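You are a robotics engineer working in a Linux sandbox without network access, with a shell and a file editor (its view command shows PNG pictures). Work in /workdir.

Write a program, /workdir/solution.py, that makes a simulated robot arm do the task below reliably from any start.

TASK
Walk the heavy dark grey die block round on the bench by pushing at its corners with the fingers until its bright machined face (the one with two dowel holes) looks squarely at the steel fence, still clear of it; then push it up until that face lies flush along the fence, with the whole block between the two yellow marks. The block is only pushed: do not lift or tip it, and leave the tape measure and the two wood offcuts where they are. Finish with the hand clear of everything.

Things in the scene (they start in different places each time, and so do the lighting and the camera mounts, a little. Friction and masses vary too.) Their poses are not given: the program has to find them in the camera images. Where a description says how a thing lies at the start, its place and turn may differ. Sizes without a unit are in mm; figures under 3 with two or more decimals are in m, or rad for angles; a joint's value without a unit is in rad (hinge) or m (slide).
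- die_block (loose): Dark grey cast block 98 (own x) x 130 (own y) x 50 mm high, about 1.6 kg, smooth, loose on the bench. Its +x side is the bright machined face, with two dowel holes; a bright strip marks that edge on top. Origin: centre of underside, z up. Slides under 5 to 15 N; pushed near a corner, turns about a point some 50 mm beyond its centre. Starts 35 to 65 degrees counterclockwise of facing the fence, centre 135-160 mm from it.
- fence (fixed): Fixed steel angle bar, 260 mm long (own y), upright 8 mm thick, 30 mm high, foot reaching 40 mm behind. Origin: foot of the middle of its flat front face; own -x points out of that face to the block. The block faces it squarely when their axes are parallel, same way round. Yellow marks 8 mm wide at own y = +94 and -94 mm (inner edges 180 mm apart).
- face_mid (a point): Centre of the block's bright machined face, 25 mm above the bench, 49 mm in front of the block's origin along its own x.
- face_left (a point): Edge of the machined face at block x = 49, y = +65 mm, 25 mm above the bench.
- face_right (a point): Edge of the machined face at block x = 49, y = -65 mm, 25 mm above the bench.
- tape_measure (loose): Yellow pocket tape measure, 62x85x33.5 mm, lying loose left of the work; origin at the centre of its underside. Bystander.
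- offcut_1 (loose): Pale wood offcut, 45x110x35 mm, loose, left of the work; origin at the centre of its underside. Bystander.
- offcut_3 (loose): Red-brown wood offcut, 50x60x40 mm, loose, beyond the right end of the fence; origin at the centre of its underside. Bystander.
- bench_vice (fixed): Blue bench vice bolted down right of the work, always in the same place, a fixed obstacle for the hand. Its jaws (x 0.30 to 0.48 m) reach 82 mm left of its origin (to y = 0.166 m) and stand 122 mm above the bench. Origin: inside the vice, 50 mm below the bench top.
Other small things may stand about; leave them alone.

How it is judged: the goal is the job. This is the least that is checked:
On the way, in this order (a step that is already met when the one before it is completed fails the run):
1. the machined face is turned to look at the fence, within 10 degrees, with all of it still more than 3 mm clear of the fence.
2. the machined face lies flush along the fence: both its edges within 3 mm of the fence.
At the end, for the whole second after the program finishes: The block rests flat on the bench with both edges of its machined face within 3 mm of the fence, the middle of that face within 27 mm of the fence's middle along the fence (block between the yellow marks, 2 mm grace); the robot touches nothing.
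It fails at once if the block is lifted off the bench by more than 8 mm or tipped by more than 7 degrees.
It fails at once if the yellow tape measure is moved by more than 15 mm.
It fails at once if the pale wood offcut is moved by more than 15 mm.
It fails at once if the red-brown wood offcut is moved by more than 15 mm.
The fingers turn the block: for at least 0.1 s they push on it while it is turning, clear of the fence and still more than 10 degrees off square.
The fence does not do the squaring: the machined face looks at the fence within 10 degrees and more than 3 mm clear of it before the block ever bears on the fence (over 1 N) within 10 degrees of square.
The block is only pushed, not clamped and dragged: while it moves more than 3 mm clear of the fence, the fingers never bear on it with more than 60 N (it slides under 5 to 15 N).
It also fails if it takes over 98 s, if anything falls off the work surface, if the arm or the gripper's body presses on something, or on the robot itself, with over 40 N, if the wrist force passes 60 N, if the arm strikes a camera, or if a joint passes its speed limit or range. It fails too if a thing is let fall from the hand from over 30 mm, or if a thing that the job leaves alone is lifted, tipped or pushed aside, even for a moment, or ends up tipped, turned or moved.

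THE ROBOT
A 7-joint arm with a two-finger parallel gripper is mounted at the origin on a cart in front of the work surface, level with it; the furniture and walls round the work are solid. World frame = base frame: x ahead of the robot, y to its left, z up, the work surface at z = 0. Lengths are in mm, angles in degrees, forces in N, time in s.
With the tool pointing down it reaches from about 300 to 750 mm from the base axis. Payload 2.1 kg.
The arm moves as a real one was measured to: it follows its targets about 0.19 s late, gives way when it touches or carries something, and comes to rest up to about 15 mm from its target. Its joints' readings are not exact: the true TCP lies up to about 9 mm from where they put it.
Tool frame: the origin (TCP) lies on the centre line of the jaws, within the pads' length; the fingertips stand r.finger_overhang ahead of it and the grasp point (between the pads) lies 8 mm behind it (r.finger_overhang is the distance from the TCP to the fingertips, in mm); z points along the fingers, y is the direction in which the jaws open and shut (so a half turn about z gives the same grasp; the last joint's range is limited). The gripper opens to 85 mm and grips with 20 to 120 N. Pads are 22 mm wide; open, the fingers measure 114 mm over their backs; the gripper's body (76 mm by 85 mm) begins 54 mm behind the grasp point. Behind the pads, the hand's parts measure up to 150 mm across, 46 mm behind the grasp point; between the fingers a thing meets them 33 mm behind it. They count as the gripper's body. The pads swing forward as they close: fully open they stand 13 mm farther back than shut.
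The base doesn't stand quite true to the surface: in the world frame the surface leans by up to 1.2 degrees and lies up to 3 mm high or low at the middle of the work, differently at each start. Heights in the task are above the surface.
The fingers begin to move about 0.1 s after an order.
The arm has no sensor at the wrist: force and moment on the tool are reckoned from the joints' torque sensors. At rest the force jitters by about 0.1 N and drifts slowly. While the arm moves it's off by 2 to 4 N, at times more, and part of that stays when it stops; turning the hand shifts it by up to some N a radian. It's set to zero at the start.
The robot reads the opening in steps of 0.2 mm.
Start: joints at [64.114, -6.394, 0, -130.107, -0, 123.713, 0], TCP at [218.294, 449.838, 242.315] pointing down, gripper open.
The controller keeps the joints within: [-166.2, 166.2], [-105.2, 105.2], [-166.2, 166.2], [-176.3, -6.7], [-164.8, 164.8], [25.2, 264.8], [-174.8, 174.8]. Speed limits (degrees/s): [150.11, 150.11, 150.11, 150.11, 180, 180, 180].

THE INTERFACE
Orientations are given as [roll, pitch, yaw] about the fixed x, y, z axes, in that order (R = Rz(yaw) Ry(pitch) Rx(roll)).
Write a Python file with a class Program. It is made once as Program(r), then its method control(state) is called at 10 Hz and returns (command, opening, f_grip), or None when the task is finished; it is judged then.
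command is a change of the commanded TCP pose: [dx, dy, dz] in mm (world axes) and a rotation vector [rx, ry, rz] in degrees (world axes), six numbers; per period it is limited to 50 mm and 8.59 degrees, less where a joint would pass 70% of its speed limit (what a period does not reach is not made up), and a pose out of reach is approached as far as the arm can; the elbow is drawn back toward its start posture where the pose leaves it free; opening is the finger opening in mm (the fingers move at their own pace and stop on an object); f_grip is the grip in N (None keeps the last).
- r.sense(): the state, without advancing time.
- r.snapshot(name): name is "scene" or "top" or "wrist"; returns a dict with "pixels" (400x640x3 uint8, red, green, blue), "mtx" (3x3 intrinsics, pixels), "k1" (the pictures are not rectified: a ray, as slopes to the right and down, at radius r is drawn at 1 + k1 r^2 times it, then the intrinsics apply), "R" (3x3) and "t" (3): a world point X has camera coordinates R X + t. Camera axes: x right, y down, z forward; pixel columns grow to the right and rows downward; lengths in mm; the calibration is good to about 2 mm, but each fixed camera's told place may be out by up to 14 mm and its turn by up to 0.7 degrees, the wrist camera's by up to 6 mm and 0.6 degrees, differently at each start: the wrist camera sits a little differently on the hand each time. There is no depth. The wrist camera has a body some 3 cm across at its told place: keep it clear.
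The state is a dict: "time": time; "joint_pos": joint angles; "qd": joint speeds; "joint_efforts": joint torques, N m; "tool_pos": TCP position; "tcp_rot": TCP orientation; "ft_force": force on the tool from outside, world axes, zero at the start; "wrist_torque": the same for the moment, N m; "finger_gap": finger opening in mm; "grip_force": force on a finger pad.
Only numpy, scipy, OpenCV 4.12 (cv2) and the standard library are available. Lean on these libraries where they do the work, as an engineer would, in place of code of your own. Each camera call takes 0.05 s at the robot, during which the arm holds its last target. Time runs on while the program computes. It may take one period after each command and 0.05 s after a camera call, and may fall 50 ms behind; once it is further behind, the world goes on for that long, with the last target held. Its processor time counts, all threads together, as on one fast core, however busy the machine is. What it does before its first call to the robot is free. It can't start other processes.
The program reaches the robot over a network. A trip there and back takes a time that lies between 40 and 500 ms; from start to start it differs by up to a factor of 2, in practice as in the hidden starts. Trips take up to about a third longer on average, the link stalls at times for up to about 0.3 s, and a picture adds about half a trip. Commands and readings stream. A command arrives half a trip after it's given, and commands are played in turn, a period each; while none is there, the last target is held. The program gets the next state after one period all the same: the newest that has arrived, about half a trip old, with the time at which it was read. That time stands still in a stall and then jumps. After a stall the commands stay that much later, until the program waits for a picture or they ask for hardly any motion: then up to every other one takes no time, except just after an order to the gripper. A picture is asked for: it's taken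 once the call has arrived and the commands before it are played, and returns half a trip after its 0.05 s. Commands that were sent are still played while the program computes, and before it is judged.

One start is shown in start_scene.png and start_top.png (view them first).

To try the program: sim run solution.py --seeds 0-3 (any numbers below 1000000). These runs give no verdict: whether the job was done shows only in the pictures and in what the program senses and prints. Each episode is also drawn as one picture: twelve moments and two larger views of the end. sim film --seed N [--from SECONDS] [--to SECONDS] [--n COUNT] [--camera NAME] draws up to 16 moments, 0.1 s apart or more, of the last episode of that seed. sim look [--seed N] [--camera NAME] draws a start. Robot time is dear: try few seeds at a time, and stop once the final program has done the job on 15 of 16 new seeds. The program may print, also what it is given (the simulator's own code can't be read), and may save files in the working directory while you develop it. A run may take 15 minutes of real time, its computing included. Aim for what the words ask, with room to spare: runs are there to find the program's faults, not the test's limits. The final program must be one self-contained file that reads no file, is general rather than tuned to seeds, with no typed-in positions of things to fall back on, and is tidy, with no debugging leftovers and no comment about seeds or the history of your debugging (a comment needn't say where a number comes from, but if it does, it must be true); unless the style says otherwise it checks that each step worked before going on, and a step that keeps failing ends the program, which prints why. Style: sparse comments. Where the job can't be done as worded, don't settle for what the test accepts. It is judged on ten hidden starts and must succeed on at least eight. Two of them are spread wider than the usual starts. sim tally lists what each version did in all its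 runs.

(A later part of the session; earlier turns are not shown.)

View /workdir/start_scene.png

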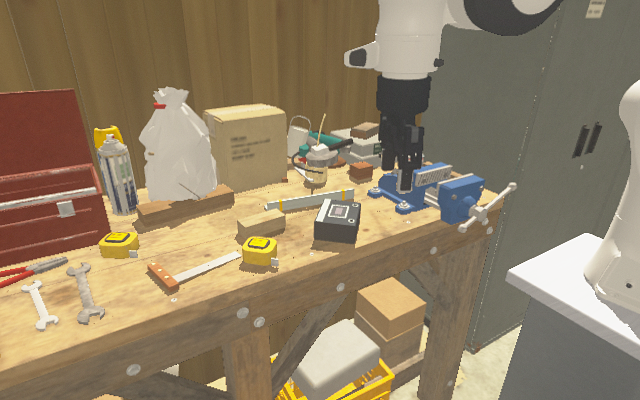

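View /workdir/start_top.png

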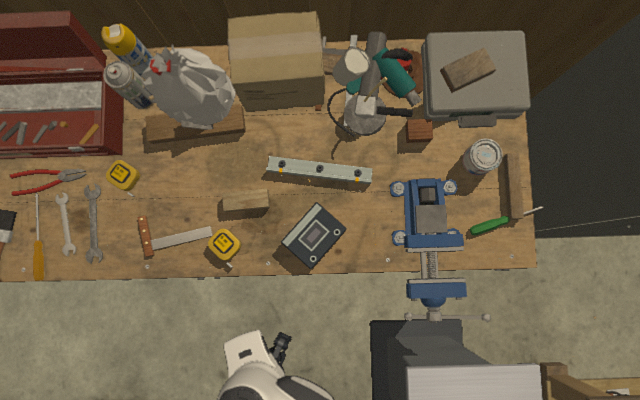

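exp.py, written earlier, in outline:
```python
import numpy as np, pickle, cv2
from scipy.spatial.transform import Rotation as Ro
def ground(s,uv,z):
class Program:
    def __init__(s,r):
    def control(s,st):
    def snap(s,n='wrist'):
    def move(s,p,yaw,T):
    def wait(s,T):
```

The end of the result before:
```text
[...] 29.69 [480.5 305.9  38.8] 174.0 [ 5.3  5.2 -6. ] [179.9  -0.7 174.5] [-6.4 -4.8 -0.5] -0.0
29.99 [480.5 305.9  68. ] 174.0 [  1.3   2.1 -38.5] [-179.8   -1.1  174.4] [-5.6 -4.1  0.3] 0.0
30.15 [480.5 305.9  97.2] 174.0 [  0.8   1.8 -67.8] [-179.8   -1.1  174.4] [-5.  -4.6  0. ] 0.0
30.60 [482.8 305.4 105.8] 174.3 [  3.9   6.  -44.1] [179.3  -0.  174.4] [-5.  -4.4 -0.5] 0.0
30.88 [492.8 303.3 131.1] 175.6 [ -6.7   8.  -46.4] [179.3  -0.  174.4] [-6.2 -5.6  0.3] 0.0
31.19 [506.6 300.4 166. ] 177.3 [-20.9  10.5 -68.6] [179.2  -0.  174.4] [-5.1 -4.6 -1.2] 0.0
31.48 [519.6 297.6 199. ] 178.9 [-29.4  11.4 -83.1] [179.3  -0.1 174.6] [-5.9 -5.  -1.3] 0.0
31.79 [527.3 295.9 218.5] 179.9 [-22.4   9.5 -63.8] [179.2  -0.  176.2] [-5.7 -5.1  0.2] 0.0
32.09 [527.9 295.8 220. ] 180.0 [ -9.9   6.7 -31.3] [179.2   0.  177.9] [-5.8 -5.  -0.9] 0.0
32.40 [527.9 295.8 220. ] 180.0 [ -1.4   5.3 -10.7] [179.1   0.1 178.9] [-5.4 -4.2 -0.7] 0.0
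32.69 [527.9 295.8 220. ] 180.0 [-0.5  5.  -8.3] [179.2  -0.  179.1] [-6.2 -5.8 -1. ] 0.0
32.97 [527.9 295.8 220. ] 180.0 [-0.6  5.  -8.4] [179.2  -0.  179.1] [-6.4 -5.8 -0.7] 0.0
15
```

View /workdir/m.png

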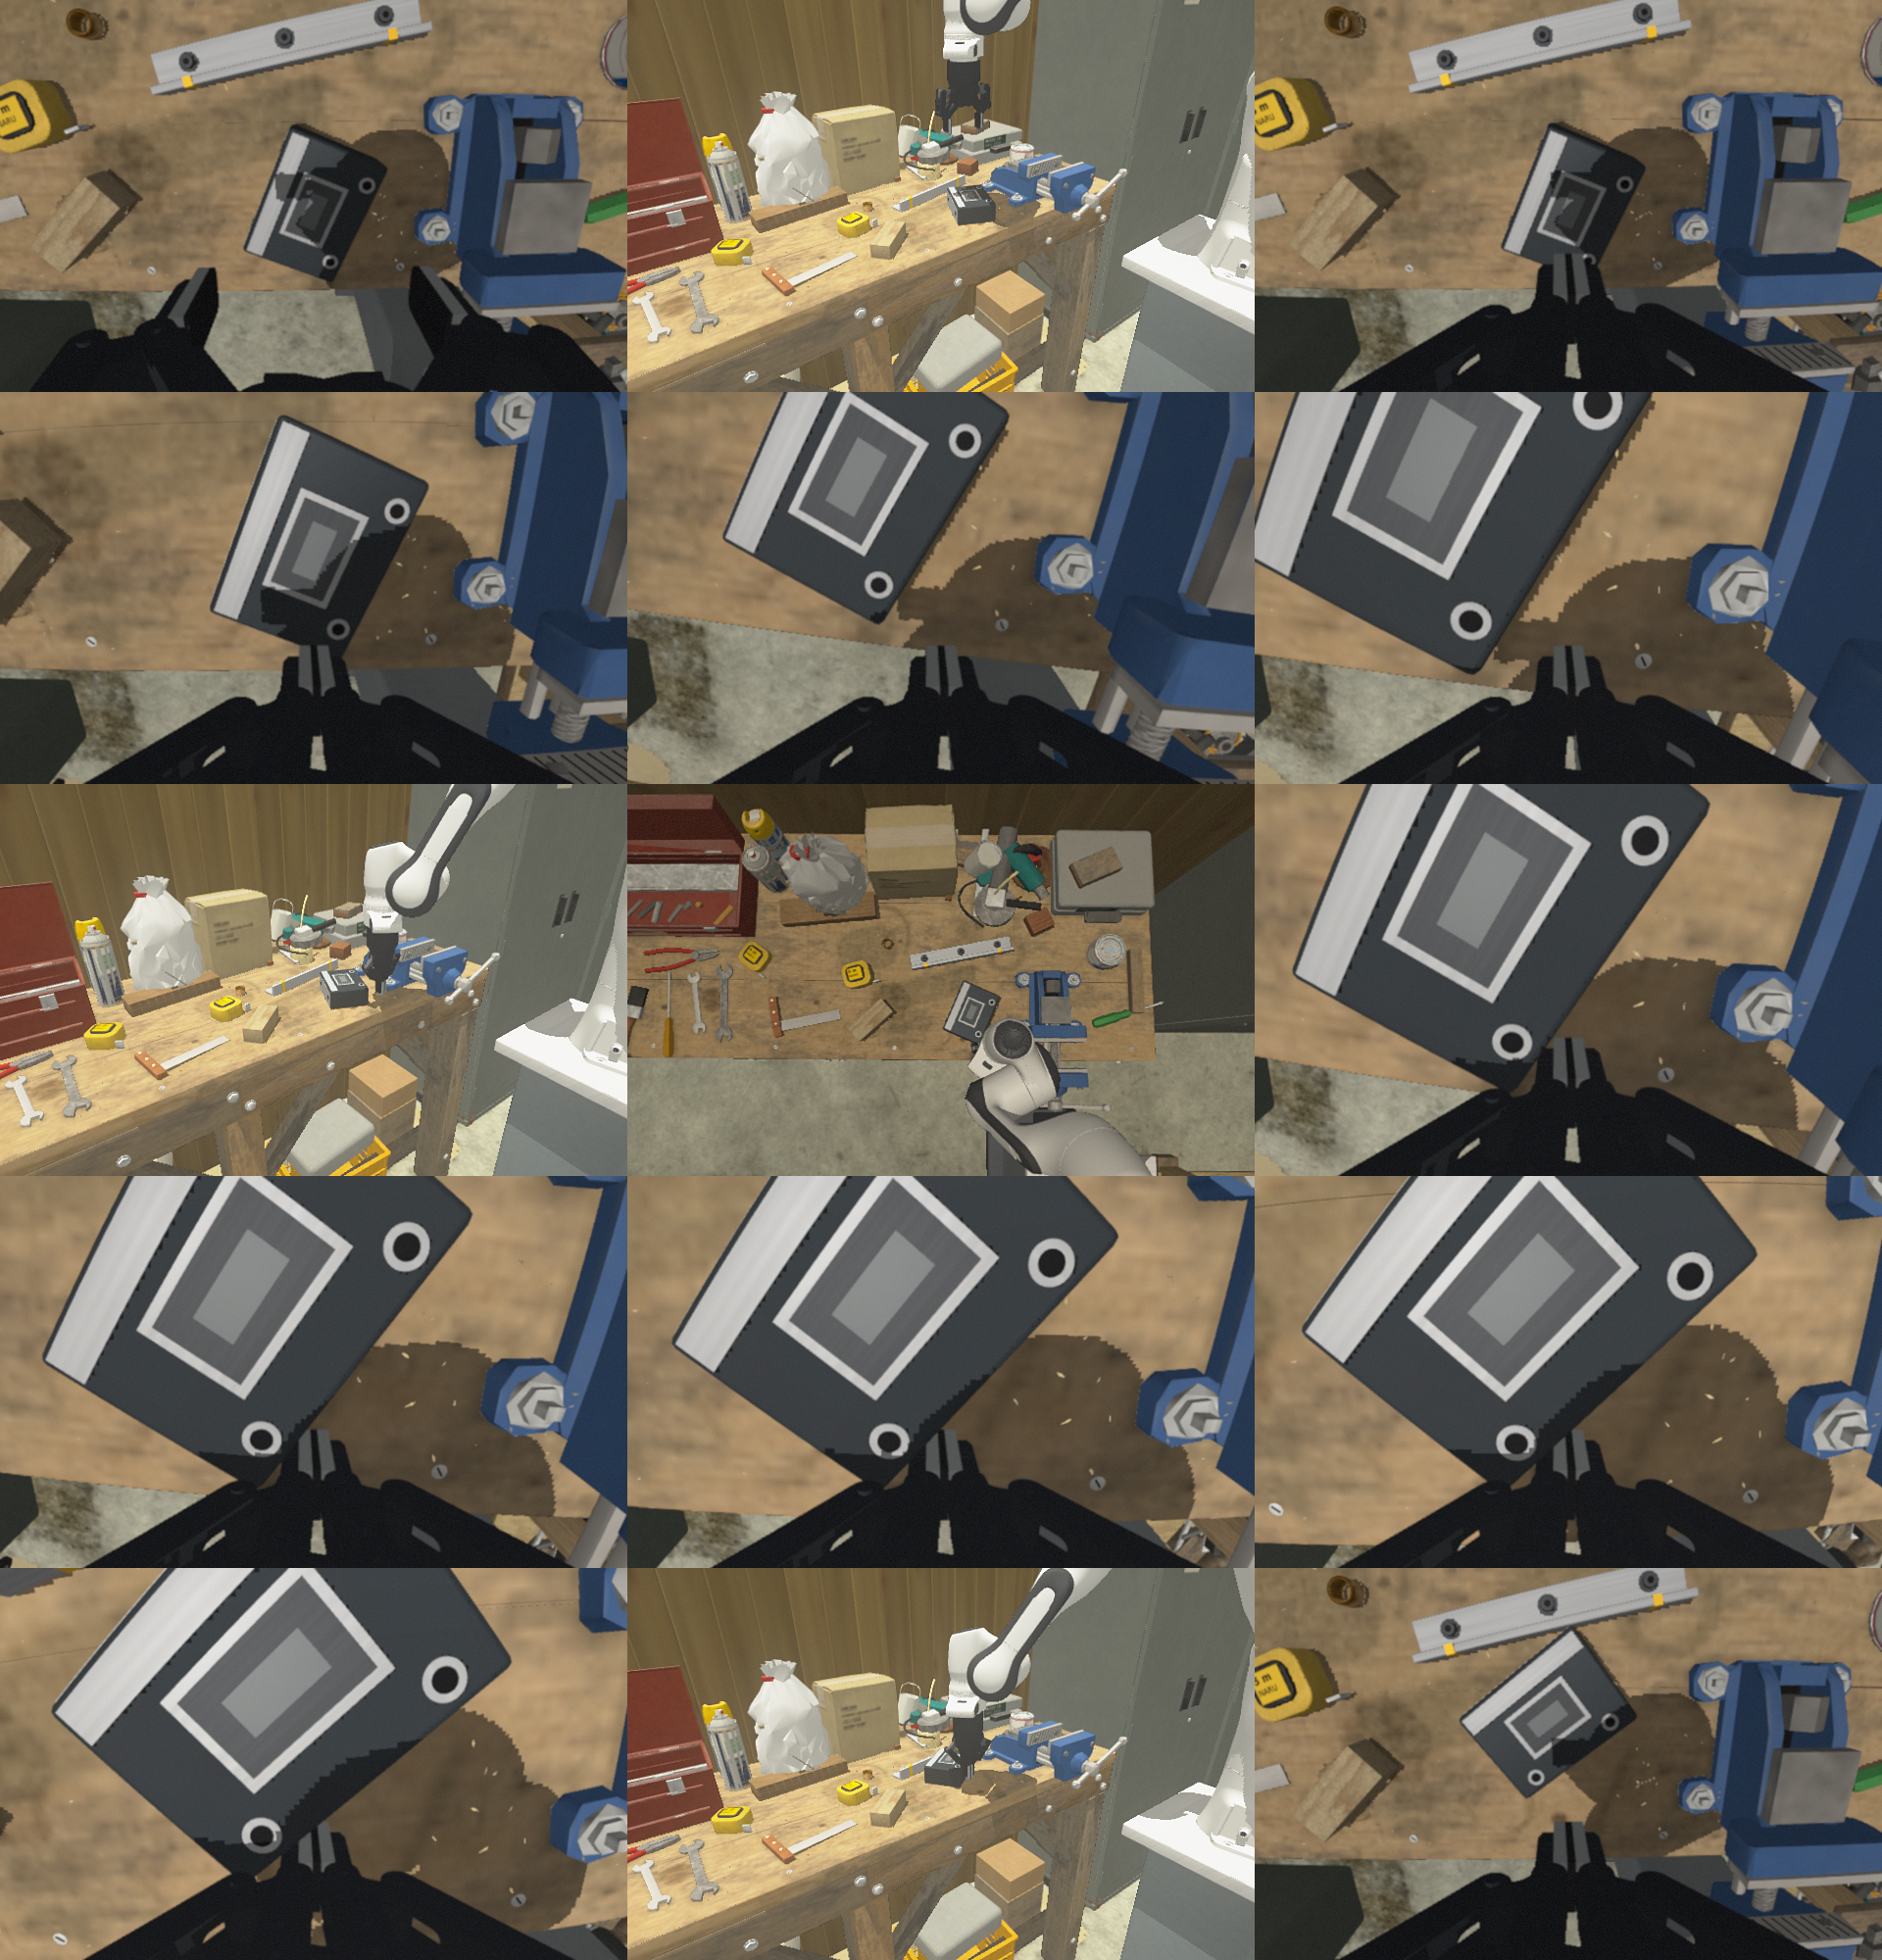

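```bash
cd /workdir; cat > an.py <<'E'
import pickle,numpy as np,cv2
from scipy.spatial.transform import Rotation as Ro
np.set_printoptions(precision=1,suppress=True,linewidth=200)
from exp import ground
log,pics=pickle.load(open('exp.pkl','rb'))
def proj(s,X):
    c=X@s['R'].T+s['t']; p=c[...,:2]/c[...,2:]; p=p*(1+s['k1']*(p**2).sum(-1,keepdims=True))
    return p*s['mtx'][0,0]+s['mtx'][:2,2]
def rect(s,x,y,th,z,hx,hy,res):
    u,v=np.meshgrid(np.arange(-hx,hx+1e-6,res),np.arange(hy,-hy-1e-6,-res)); c,n=np.cos(np.radians(th)),np.sin(np.radians(th))
    m=proj(s,np.stack([x+c*u-n*v,y+n*u+c*v,u*0+z],-1)).astype('f4')
    return cv2.remap(s['pixels'][...,::-1].copy(),m,None,cv2.INTER_CUBIC)
if __name__=='__main__':
  for p in pics:
    if p['name']=='wrist':
        st=p['st']; R=Ro.from_euler('xyz',st['tcp_rot'],degrees=True).as_matrix(); c=-p['R'].T@p['t']
        print(R.T@(c-st['tool_pos']),Ro.from_matrix(R.T@p['R'].T).as_euler('xyz',degrees=True), st['tool_pos'])
  a=rect(pics[4],502.9,295.8,66.4,50,80,90,.2); b=rect(pics[5],502.9,295.8,66.4,50,80,90,.2)
  cv2.imwrite('z.png',np.hstack([a,b]))
  cv2.imwrite('z2.png',np.vstack([cv2.resize(pics[i]['pixels'][:120,130:470,::-1],None,fx=4,fy=4,interpolation=cv2.INTER_CUBIC) for i in (1,-1)]))
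E
python3 an.py
```

View /workdir/z.png

View /workdir/z2.png

```text
[ -73.3    1.3 -131.8] [-16.9   0.1 -90. ] [525.7 294.8 215.2]
[ -73.3    1.4 -131.7] [-16.9   0.1 -90. ] [525.1 296.2 215. ]
[ -73.3    1.3 -131.7] [-16.9   0.  -90. ] [462.6 294.4 125. ]
[ -73.2    1.4 -131.7] [-16.9   0.  -90. ] [425.4 239.6  93. ]
[ -73.3    1.4 -131.7] [-16.9   0.  -90. ] [421.1 235.3  34.8]
[ -73.3    1.4 -131.7] [-16.9   0.  -90. ] [431.7 251.2  34.8]
[ -73.3    1.4 -131.7] [-16.9   0.  -90. ] [437.4 267.   34.2]
[ -73.3    1.4 -131.7] [-16.9   0.  -90. ] [450.4 285.2  33.6]
[ -73.3    1.4 -131.7] [-16.9   0.  -90. ] [467.4 299.7  33.3]
[ -73.3    1.4 -131.7] [-16.9   0.  -90. ] [486.2 311.5  33.2]
[ -73.3    1.4 -131.7] [-16.9   0.  -90. ] [527.3 300.8 211.6]
```

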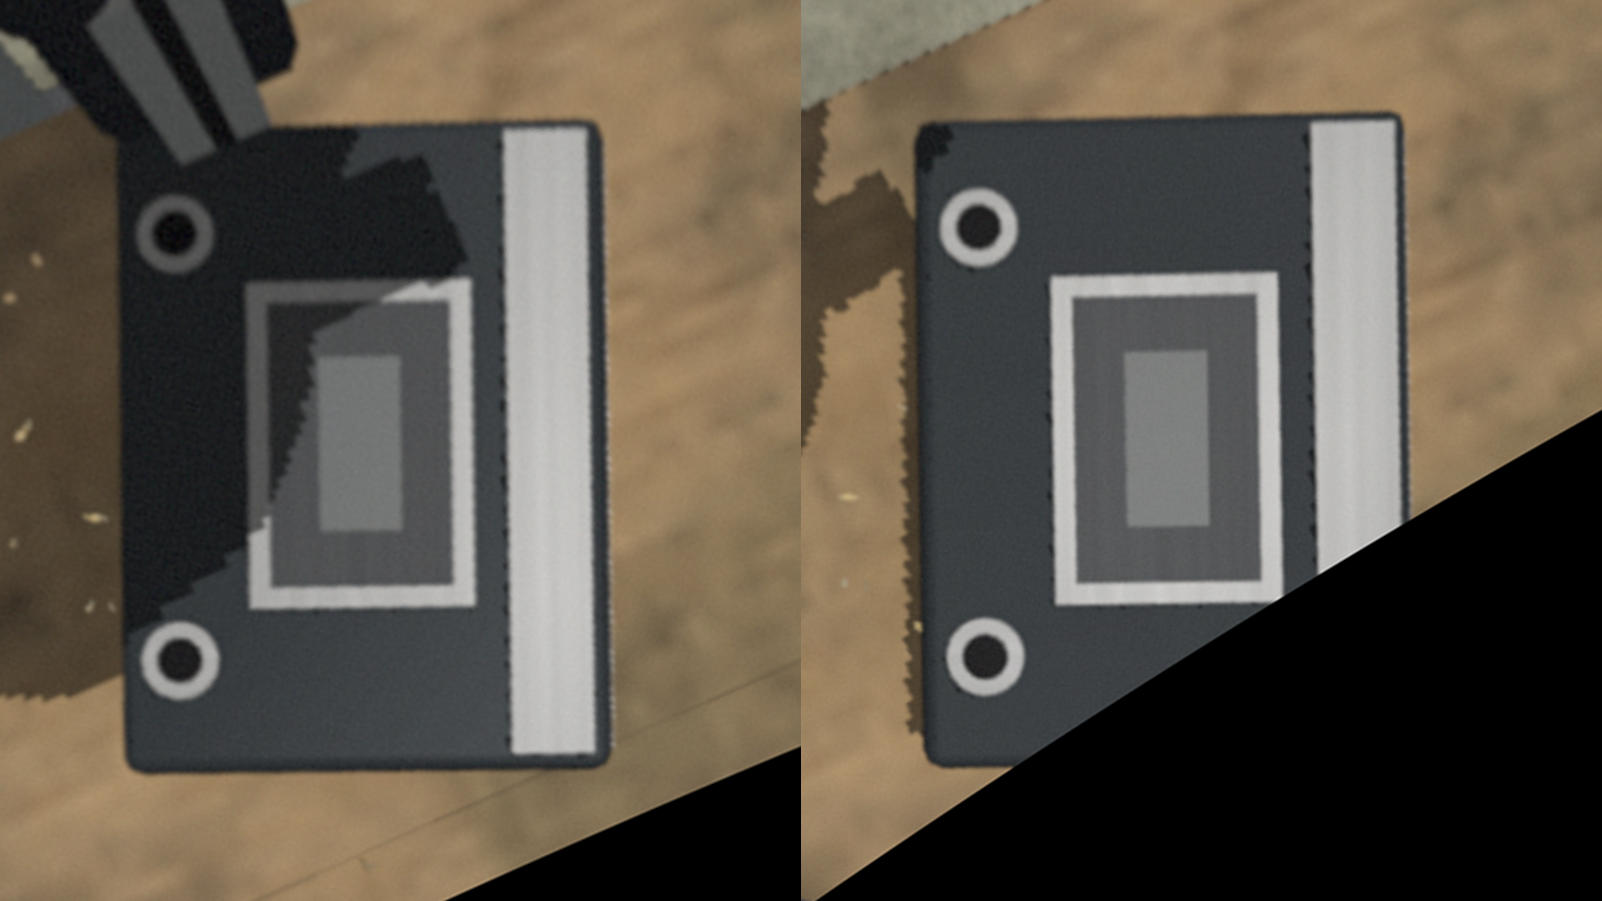

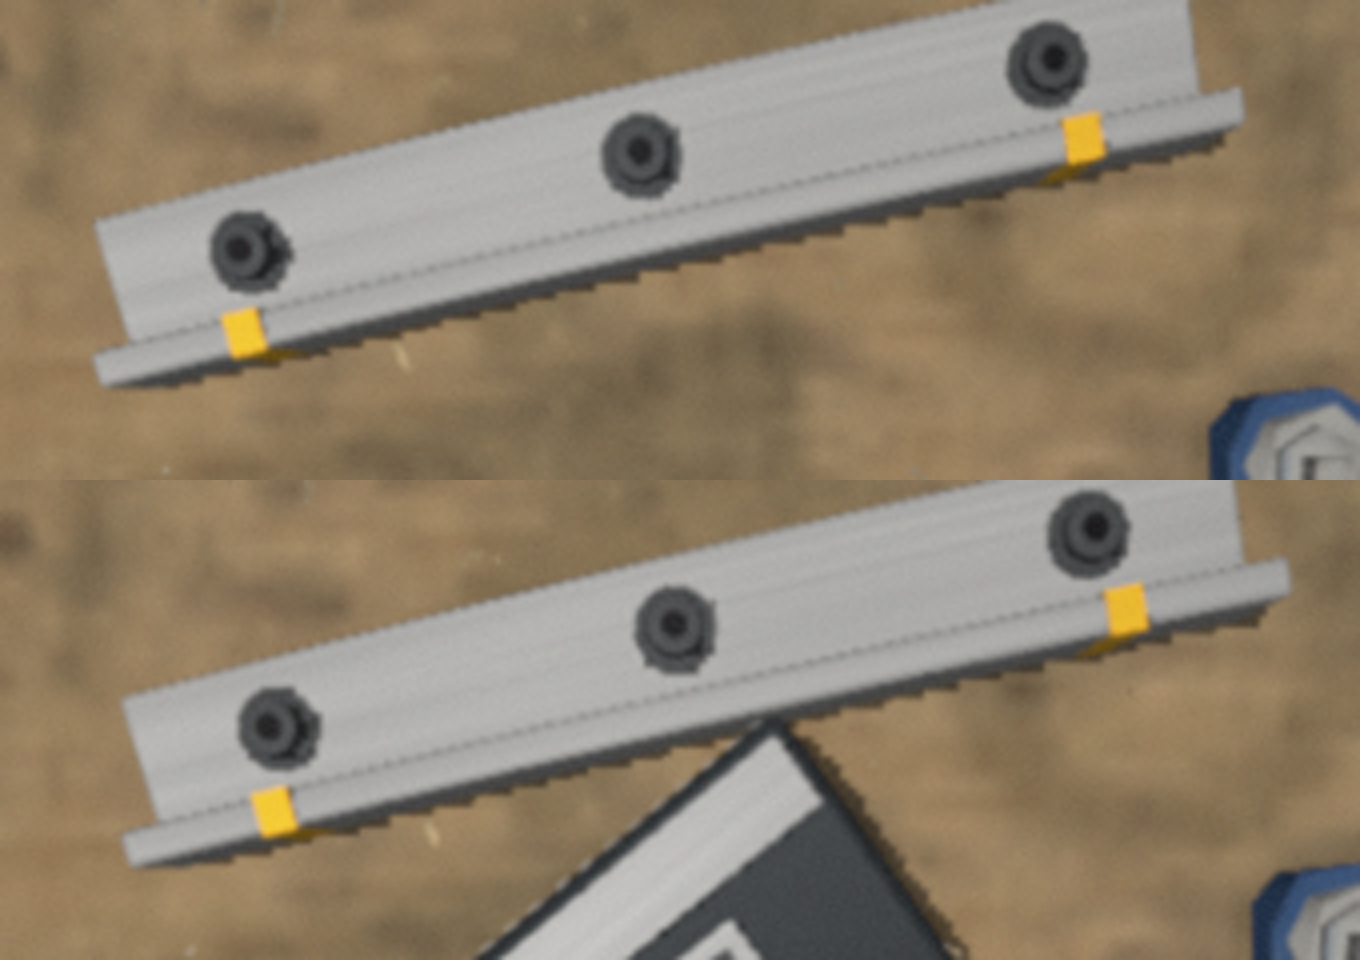

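```bash
cd /workdir; mkdir -p looks; for s in $(seq 0 47); do p=$(sim look --seed $s --camera top | sed 's/picture: //'); mv $p looks/top_$s.png; done; ls looks | wc -l
cat > vision.py <<'E'
import itertools

import cv2
import numpy as np
from scipy.ndimage import map_coordinates, maximum_filter
from scipy.optimize import least_squares
from scipy.spatial.transform import Rotation

HALF_X, HALF_Y, BLOCK_H = 49.0, 65.0, 50.0
FENCE_H, FENCE_THICK, MARK_SPAN = 30.0, 8.0, 188.0

# Markings on the block's top, in its own frame: (x0, x1, half y, grey level) and ring centres.
PATCHES = [(29.6, 47.0, 63.0, 195), (-22.8, 22.8, 33.0, 195), (-18.4, 18.4, 28.7, 88), (-8.4, 8.4, 17.7, 128)]
RINGS, RING_OUT, RING_IN = [(-37.0, 43.0), (-37.0, -43.0)], 8.0, 4.5


def rot(deg):
    c, s = np.cos(np.radians(deg)), np.sin(np.radians(deg))
    return np.array([[c, -s], [s, c]])


def heading(v):
    return np.degrees(np.arctan2(v[1], v[0]))


def wrap(deg):
    return (deg + 180.0) % 360.0 - 180.0


class Pose:
    """A planar pose, with the height of the bench under it."""

    def __init__(self, xy, yaw, floor=0.0):
        self.xy, self.yaw, self.floor = np.array(xy, float), float(yaw), float(floor)

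    def to_world(self, p):
        return self.xy + np.asarray(p, float) @ rot(self.yaw).T

    def to_own(self, p):
        return (np.asarray(p, float)[..., :2] - self.xy) @ rot(self.yaw)


class View:
    """One picture with its calibration."""

    def __init__(self, shot):
        self.rgb = shot["pixels"].astype(np.float32)
        self.log = np.log(self.rgb.mean(2) + 8.0)
        self.K, self.k1, self.R = np.array(shot["mtx"]), shot["k1"], np.array(shot["R"])
        self.eye = -self.R.T @ np.array(shot["t"])

    def project(self, xy, z):
        c = (np.concatenate([xy, np.broadcast_to(z, xy.shape[:-1])[..., None]], -1) - self.eye) @ self.R.T
        p = c[..., :2] / c[..., 2:]
        return p * (1 + self.k1 * (p * p).sum(-1, keepdims=True)) * self.K[0, 0] + self.K[:2, 2]

    def inside(self, uv):
        return (uv > 1).all(-1) & (uv < np.array(self.log.shape[::-1]) - 2).all(-1)

    def overhead(self, image, centre, half, z, step):
        """The image resampled on a level plane: the map, its world grid and where it is valid."""
        a = np.arange(-round(half / step), round(half / step) + 1) * step
        grid = np.stack(np.meshgrid(a, a), -1) + centre
        uv = self.project(grid, z).astype(np.float32)
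        return cv2.remap(image, uv, None, cv2.INTER_LINEAR, borderMode=cv2.BORDER_REPLICATE), grid, self.inside(uv)


def band_pass(image, step):
    return cv2.GaussianBlur(image, (0, 0), 1.5 / step) - cv2.GaussianBlur(image, (0, 0), 5.0 / step)


def block_template(yaw, step):
    a = np.arange(-round(82 / step), round(82 / step) + 1) * step
    x, y = np.moveaxis(np.stack(np.meshgrid(a, a), -1) @ rot(yaw), -1, 0)
    top = np.full(x.shape, 62, np.float32)
    for x0, x1, half, grey in PATCHES:
        top[(x > x0) & (x < x1) & (abs(y) < half)] = grey
    for cx, cy in RINGS:
        r = np.hypot(x - cx, y - cy)
        top[(r > RING_IN) & (r < RING_OUT)] = 195
    return band_pass(np.log(top), step) * ((abs(x) < HALF_X - 3) & (abs(y) < HALF_Y - 3))


def block_edges():
    """Points on the markings' outlines, with normals from dark to bright."""
    points, normals = [], []
    for (x0, x1, half, _), sign in zip(PATCHES, (1, 1, -1, 1)):
        for y in np.arange(3 - half, half - 2, 4.0):
            points += [(x0, y), (x1, y)]
            normals += [(sign, 0), (-sign, 0)]
        for x in np.arange(x0 + 3, x1 - 2, 3.0):
            points += [(x, -half), (x, half)]
            normals += [(0, sign), (0, -sign)]
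    for centre, angle in itertools.product(RINGS, range(0, 360, 30)):
        d = rot(angle)[:, 0]
        points += [centre + RING_OUT * d, centre + RING_IN * d]
        normals += [-d, d]
    return np.array(points), np.array(normals)


EDGE_POINTS, EDGE_NORMALS = block_edges()


def match_block(view, guess, reach, turns, step=2.0):
    """Best correlation with the top's markings within `reach` of a guess."""
    flat, grid, valid = view.overhead(view.log, guess.xy, reach + 82, guess.floor + BLOCK_H, step)
    flat = np.tanh(band_pass(flat, step) / 0.15) * valid
    best = (-np.inf, guess)
    for turn in turns:
        template = block_template(guess.yaw + turn, step)
        _, score, _, (i, j) = cv2.minMaxLoc(cv2.matchTemplate(flat, template, cv2.TM_CCORR))
        score /= np.abs(template).sum()
        if score > best[0]:
            k = len(template) // 2
            best = (score, Pose(grid[j + k, i + k], guess.yaw + turn, guess.floor))
    return best


def fit_block(view, pose):
    """Refine a pose, height included, on the markings' edges; None if too few of them agree."""
    for reach in (4.0, 2.5, 1.5):
        offsets = np.linspace(-reach - 0.5, reach + 0.5, 33)
        probes = EDGE_POINTS[:, None] + EDGE_NORMALS[:, None] * offsets[:, None]
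        uv = view.project(pose.to_world(probes), pose.floor + BLOCK_H)
        slope = np.gradient(map_coordinates(view.log, [uv[..., 1], uv[..., 0]], order=1), offsets, axis=1)
        slope = cv2.GaussianBlur(slope, (9, 1), 0)
        peak = slope.argmax(1)
        seen = view.inside(uv).all(1)
        good = seen & (slope.max(1) > 0.07) & (peak > 0) & (peak < len(offsets) - 1)
        if good.sum() < 60:
            return None
        found, z0 = pose.to_world(probes[np.arange(len(peak)), peak][good]), pose.floor + BLOCK_H

        def misfit(q):
            on_top = view.eye[:2] + (found - view.eye[:2]) * (view.eye[2] - BLOCK_H - q[3]) / (view.eye[2] - z0)
            return ((Pose(q[:2], q[2]).to_own(on_top) - EDGE_POINTS[good]) * EDGE_NORMALS[good]).sum(1)

        fit = least_squares(misfit, [*pose.xy, pose.yaw, pose.floor], loss="soft_l1", f_scale=0.3, xtol=1e-5)
        pose = Pose(fit.x[:2], fit.x[2], fit.x[3])
    pose.q=((abs(fit.fun) < 0.8).sum(),seen.sum(),np.median(abs(fit.fun)))
    return pose if (abs(fit.fun) < 0.8).sum() > 0.55 * seen.sum() else None


def find_fence(view, centre, reach, floor, block, step):
    """The fence, from two yellow spots the right distance apart with a grey bar behind them."""
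    z = floor + FENCE_H
    flat, grid, valid = view.overhead(view.rgb, centre, reach, z, step)
    yellow = np.maximum(flat[..., :2].min(2) - flat[..., 2], 0)
    spots = (cv2.GaussianBlur(yellow, (0, 0), 2.5 / step) - cv2.GaussianBlur(yellow, (0, 0), 8.0 / step)) * valid
    colour = np.ptp(flat, axis=2) / (flat.max(2) + 1)
    peaks = np.argwhere((spots == maximum_filter(spots, int(14 / step))) & (spots > 12))
    peaks = sorted(peaks, key=lambda p: -spots[tuple(p)])[:60]
    k = int(7 / step)
    marks = []
    for j, i in peaks:
        window = np.s_[max(j - k, 0):j + k + 1, max(i - k, 0):i + k + 1]
        weight = np.maximum(spots[window] - 0.5 * spots[j, i], 0)
        marks.append((np.tensordot(weight, grid[window], 2) / weight.sum(), spots[j, i]))
    bar = np.array([(x, y) for x in (5, 11, 17) for y in range(-75, 76, 10)])
    best = (0.0, None)
    for (left, a), (right, b) in itertools.permutations(marks, 2):
        scale = MARK_SPAN / np.linalg.norm(left - right)
        pose = Pose((left + right) / 2, heading(left - right) - 90)
        if abs(scale - 1) > 0.06 or pose.to_own(block.xy)[0] > 0:
            continue
        i, j = ((pose.to_world(bar) - grid[0, 0]) / step).T
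        grey = np.mean(map_coordinates(colour, [j, i], order=1, cval=1.0) < 0.25)
        if grey > 0.75 and grey * min(a, b) > best[0]:
            middle = view.eye + (np.append(pose.xy, z) - view.eye) * scale
            front = middle[:2] - rot(pose.yaw)[:, 0] * FENCE_THICK / 2
            best = (grey * min(a, b), Pose(front, pose.yaw, middle[2] - FENCE_H))
            best[1].q=(grey,a,b,scale)
    return best[1]
E
cat > tv.py <<'E'
from vision import *
import pickle,time
np.set_printoptions(precision=1,suppress=True,linewidth=200)
log,pics=pickle.load(open('exp.pkl','rb'))
rows=[]
for s in range(48):
    sh=dict(pics[0]); sh['pixels']=cv2.imread('looks/top_%d.png'%s)[...,::-1]
    v=View(sh); t=time.process_time()
    sc,b=match_block(v,Pose((525,300),0),300,range(0,360,5),2.5)
    f=find_fence(v,b.xy,320,0,b,2.0)
    print(s,'%.2f'%sc,b.xy,b.yaw, f and (f.xy,round(f.yaw,1),np.array(f.q)*[100,1,1,100],f.to_own(b.xy),round(b.yaw-f.yaw)),'%.2f'%(time.process_time()-t))
b=Pose((502.9,295.8),66); prev=None
for p in pics:
    if p['name']!='wrist': continue
    v=View(p); t=time.process_time()
    sc,m=match_block(v,b,25,range(-16,9,4)); b=fit_block(v,m); t=time.process_time()-t
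    f=find_fence(v,np.array([650,330.]),170,b.floor,b,1.0)
    print('%.2f'%sc,m.xy,m.yaw,b.xy,'%.1f %.1f'%(b.yaw,b.floor),b.q,'finger',b.to_own(p['st']['tool_pos']),'%.3f'%t, f and (f.xy,f.yaw,f.floor,f.q))
    if prev and abs(b.yaw-prev.yaw)>2:
        c=np.linalg.solve(np.eye(2)-rot(b.yaw-prev.yaw),prev.to_own(b.xy)); print('   COR',c)
    prev=b
E
python3 tv.py
```

```text
48
0 0.57 [505.  297.5] 65.0 (array([637.5, 315.7]), 10.8, array([100. ,  94. ,  86.7,  99.5]), array([-133.6,    6.9]), 54) 0.24
1 0.56 [535.  362.5] 50.0 (array([687.5, 381.1]), 1.6, array([100. ,  92.1,  89.1,  99. ]), array([-152.9,  -14.5]), 48) 0.19
2 0.52 [547.5 300. ] 40.0 (array([692.6, 316.9]), 0.7, array([100. ,  64.8,  67.6, 101.1]), array([-145.3,  -15.1]), 39) 0.18
3 0.49 [502.5 305. ] 40.0 (array([659.6, 315.3]), 2.4, array([100. ,  78.2,  74.6, 100.6]), array([-157.4,   -3.7]), 38) 0.22
4 0.58 [502.5 340. ] 50.0 (array([637.9, 350. ]), 1.3, array([100. ,  93.2,  90.1,  99.3]), array([-135.6,   -7. ]), 49) 0.28
5 0.50 [487.5 355. ] 30.0 (array([647.5, 348.3]), -4.3, array([100. ,  84.8,  81.6, 101.8]), array([-160.1,   -5.3]), 34) 0.30
6 0.51 [547.5 360. ] 40.0 (array([682.2, 345.5]), -4.3, array([100. ,  75.8,  74.7, 101. ]), array([-135.4,    4.3]), 44) 0.27
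7 0.58 [522.5 415. ] 55.0 (array([672.8, 385.1]), -5.8, array([100. ,  78.9,  80.7,  98.6]), array([-152.5,   14.6]), 61) 0.27
8 0.58 [497.5 395. ] 55.0 (array([634.4, 419.6]), 7.7, array([100. ,  87.6,  92.7, 100.5]), array([-138.9,   -6. ]), 47) 0.30
9 0.56 [497.5 395. ] 50.0 (array([644.2, 388.4]), 4.0, array([100. ,  84.3,  82.2, 101.3]), array([-145.9,   16.8]), 46) 0.26
10 0.51 [520.  412.5] 35.0 (array([666.1, 411.2]), -3.8, array([100. ,  80.2,  84.4, 101.5]), array([-145.9,   -8.3]), 39) 0.27
11 0.60 [462.5 432.5] 25.0 (array([610.8, 383.8]), -11.5, array([100. ,  74.5,  77.4,  99.4]), array([-155. ,   18.2]), 36) 0.25
12 0.54 [500.  422.5] 40.0 (array([646.7, 406.6]), -1.2, array([100. ,  90.2,  89.2, 101.6]), array([-147. ,   12.9]), 41) 0.24
13 0.61 [497.5 422.5] 30.0 (array([653.4, 390.9]), -4.6, array([100. ,  65.6,  67.5,  99.4]), array([-157.9,   19. ]), 35) 0.25
14 0.69 [472.5 380. ] 65.0 (array([614., 402.]), 9.5, array([100. ,  77.6,  78.9,  99.4]), array([-143.2,    1.7]), 55) 0.30
15 0.56 [532.5 365. ] 35.0 (array([675.9, 353.1]), -10.1, array([100. ,  82.9,  84. ,  99.1]), array([-143.3,  -13.5]), 45) 0.29
16 0.54 [545.  307.5] 55.0 (array([691.2, 318.1]), -3.4, array([100. ,  94.5,  90. , 101.5]), array([-145.4,  -19.3]), 58) 0.27
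17 0.60 [515.  332.5] 45.0 (array([668.2, 335.1]), -1.4, array([100. ,  70.4,  66.3,  98.6]), array([-153.1,   -6.4]), 46) 0.24
18 0.52 [510.  337.5] 35.0 (array([669.4, 324.9]), -9.8, array([100. ,  77.8,  79.5, 101.7]), array([-159.2,  -14.7]), 45) 0.26
19 0.49 [510.  387.5] 40.0 (array([661.4, 354.7]), -9.3, array([100. ,  63.4,  71.2, 101.7]), array([-154.7,    7.8]), 49) 0.28
20 0.61 [505. 310.] 65.0 (array([654. , 332.5]), 1.4, array([100. ,  73.2,  71.8, 100.9]), array([-149.5,  -19. ]), 64) 0.27
21 0.44 [505.  397.5] 30.0 (array([644.3, 351.7]), -11.1, array([100. ,  73.4,  76.8, 101.6]), array([-145.5,   18.2]), 41) 0.28
22 0.54 [470.  327.5] 60.0 (array([619.6, 333.7]), 7.0, array([100. ,  79.2,  83.6, 101.8]), array([-149.2,   12.2]), 53) 0.28
23 0.59 [507.5 450. ] 30.0 (array([645.8, 411.6]), -10.8, array([100. ,  75.5,  70.8, 100.9]), array([-143.1,   11.7]), 41) 0.26
24 0.53 [510. 350.] 40.0 (array([656.3, 346.1]), -0.2, array([100. ,  84.2,  82.8,  99.8]), array([-146.3,    3.3]), 40) 0.27
25 0.56 [505.  382.5] 50.0 (array([662.6, 400.3]), -0.2, array([100. ,  72. ,  71.7, 101.1]), array([-157.6,  -18.3]), 50) 0.26
26 0.57 [485.  447.5] 45.0 (array([625.8, 426.8]), -6.1, array([100. ,  60.9,  65.9, 101. ]), array([-142.2,    5.6]), 51) 0.17
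27 0.56 [510. 410.] 35.0 (array([646.4, 388.8]), -5.6, array([100. ,  70.4,  71.6, 101.6]), array([-137.8,    7.7]), 41) 0.21
28 0.66 [495. 390.] 55.0 (array([652.4, 371. ]), -9.7, array([100. ,  82.9,  88. ,  99.6]), array([-158.4,   -7.9]), 65) 0.20
29 0.58 [472.5 362.5] 40.0 (array([629.9, 360.8]), -7.5, array([100. ,  63.1,  66.8, 100.7]), array([-156.2,  -18.9]), 48) 0.22
30 0.57 [545.  292.5] 50.0 (array([681. , 320.8]), 8.0, array([100. ,  62.6,  65.6, 101.4]), array([-138.6,   -9.1]), 42) 0.27
31 0.55 [517.5 390. ] 35.0 (array([665.1, 359.8]), -6.7, array([100. ,  97.7, 101. , 101. ]), array([-150.1,   12.8]), 42) 0.25
32 0.53 [492.5 392.5] 40.0 (array([652.9, 385.5]), -7.9, array([100. ,  77.5,  78.9, 100.5]), array([-159.8,  -15. ]), 48) 0.25
33 0.59 [465. 375.] 45.0 (array([609.8, 367.7]), -5.3, array([100. ,  93.8,  88.7, 100.8]), array([-144.9,   -6.1]), 50) 0.24
34 0.52 [502.5 370. ] 65.0 (array([650.6, 370.3]), 4.8, array([100. ,  78.4,  79.4,  99.6]), array([-147.7,   12.1]), 60) 0.27
35 0.52 [485.  312.5] 65.0 (array([615.3, 348.9]), 10.2, array([100. ,  69.6,  65.5, 100.1]), array([-134.6,  -12.9]), 55) 0.25
36 0.53 [492.5 355. ] 50.0 (array([647.7, 339.8]), -0.8, array([100. ,  73.4,  73.5, 100.8]), array([-155.3,   13.1]), 51) 0.27
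37 0.54 [490.  372.5] 40.0 (array([649.2, 344.6]), -5.1, array([100. ,  75.9,  71.9, 101. ]), array([-161.1,   13.6]), 45) 0.25
38 0.55 [475. 345.] 60.0 (array([615.9, 354.1]), 0.5, array([100. ,  71.8,  68.3,  99.2]), array([-141. ,   -7.9]), 60) 0.26
39 0.58 [520. 325.] 60.0 (array([666.3, 354.1]), 6.9, array([100. ,  79.7,  80.6, 100.7]), array([-148.8,  -11.2]), 53) 0.24
40 0.54 [512.5 325. ] 45.0 (array([664.3, 306.2]), -4.6, array([100. ,  77.1,  84. ,  99.3]), array([-152.8,    6.5]), 50) 0.23
41 0.57 [500. 390.] 60.0 (array([637. , 412.6]), 6.9, array([100. ,  69.5,  74.4, 100.3]), array([-138.7,   -5.9]), 53) 0.26
42 0.54 [480. 380.] 60.0 (array([636.6, 369.8]), 2.7, array([100. ,  75.1,  81. , 100.4]), array([-156. ,   17.5]), 57) 0.21
43 0.52 [530.  287.5] 50.0 (array([673.1, 322.1]), 8.6, array([100. ,  92. ,  88.8, 100.5]), array([-146.6,  -12.7]), 41) 0.27
44 0.62 [497.5 335. ] 55.0 (array([650.5, 357.5]), 11.4, array([100. ,  83.2,  82.3, 100.5]), array([-154.5,    8.1]), 44) 0.25
45 0.54 [475. 370.] 40.0 (array([629.3, 359.7]), -9.1, array([100. ,  67.4,  67.3, 100.4]), array([-154. ,  -14.3]), 49) 0.25
46 0.61 [550. 280.] 60.0 (array([684.9, 306.2]), 3.3, array([100. ,  74.5,  78. ,  99.7]), array([-136.2,  -18.4]), 57) 0.28
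47 0.57 [512.5 380. ] 55.0 (array([648.1, 367.1]), -7.4, array([100. ,  67.6,  74.5,  99.1]), array([-136.1,   -4.6]), 62) 0.23
0.63 [498.9 287.8] 66.0 [498.4 286.9] 67.0 -4.8 (np.int64(221), np.int64(254), np.float64(0.35130910424245343)) finger [ 17.9 -22.1] 0.033 (array([635.2, 307.5]), 11.528375075319843, 4.694431664722458, (np.float64(1.0), np.float32(87.85481), np.float32(80.59516), np.float64(0.9706617877785051)))
0.71 [498.4 286.9] 67.00772556164837 [498.4 287. ] 67.1 -4.7 (np.int64(226), np.int64(254), np.float64(0.2635345724399454)) finger [ 18.9 -21.1] 0.028 (array([635.2, 307.6]), 11.53881353642582, 4.697802215114564, (np.float64(1.0), np.float32(89.05288), np.float32(82.29482), np.float64(0.9706682976178803)))
0.75 [498.4 289. ] 67.05851879834704 [498.1 288.8] 67.2 -1.9 (np.int64(250), np.int64(254), np.float64(0.14163574666227952)) finger [-8.6 34.9] 0.035 None
0.69 [498.1 290.8] 67.24425144128962 [498.  290.4] 67.4 -0.2 (np.int64(228), np.int64(228), np.float64(0.12328159373182324)) finger [-74.8  47.5] 0.038 None
0.50 [496.  292.4] 67.37978834670803 [497.1 290.8] 67.5 1.7 (np.int64(171), np.int64(171), np.float64(0.11587990781648827)) finger [-80.5  48.9] 0.036 None
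0.62 [497.1 290.8] 67.46144259625186 [497.1 290.3] 67.5 1.2 (np.int64(217), np.int64(217), np.float64(0.12105225315216969)) finger [-61.1  45.5] 0.028 None
0.61 [505.1 296.3] 59.46111401841354 [504.2 297.1] 60.8 1.4 (np.int64(219), np.int64(219), np.float64(0.11570824050861894)) finger [-58.8  43.6] 0.035 None
   COR [-29.5 -79.5]
0.61 [520.2 305.1] 52.78769350498801 [519.1 305.7] 52.0 1.5 (np.int64(219), np.int64(219), np.float64(0.1183827782062199)) finger [-58.4  41.6] 0.020 (array([516.9, 312.5]), 26.146414664752385, -5.921559322520608, (np.float64(1.0), np.float32(12.519535), np.float32(12.607698), np.float64(1.0560122695794087)))
   COR [ -50.2 -101.1]
0.65 [537.1 311.7] 44.04686722294634 [536.6 311.9] 44.5 1.6 (np.int64(219), np.int64(219), np.float64(0.11311028921553579)) finger [-58.   39.8] 0.019 None
   COR [ -67.3 -122.9]
0.62 [554.6 315.9] 36.45366246236747 [555.4 315.8] 37.3 1.7 (np.int64(218), np.int64(218), np.float64(0.12001158223005057)) finger [-57.6  38.6] 0.027 None
   COR [ -75.5 -134.7]
0.69 [557.4 313.8] 37.335935805202716 [557.5 313.5] 36.9 -3.6 (np.int64(241), np.int64(254), np.float64(0.24215958904564516)) finger [-31.8   8. ] 0.032 (array([635.2, 307.7]), 11.536122662653057, 4.616610086534308, (np.float64(1.0), np.float32(88.724365), np.float32(80.879776), np.float64(0.974180764481677)))
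```

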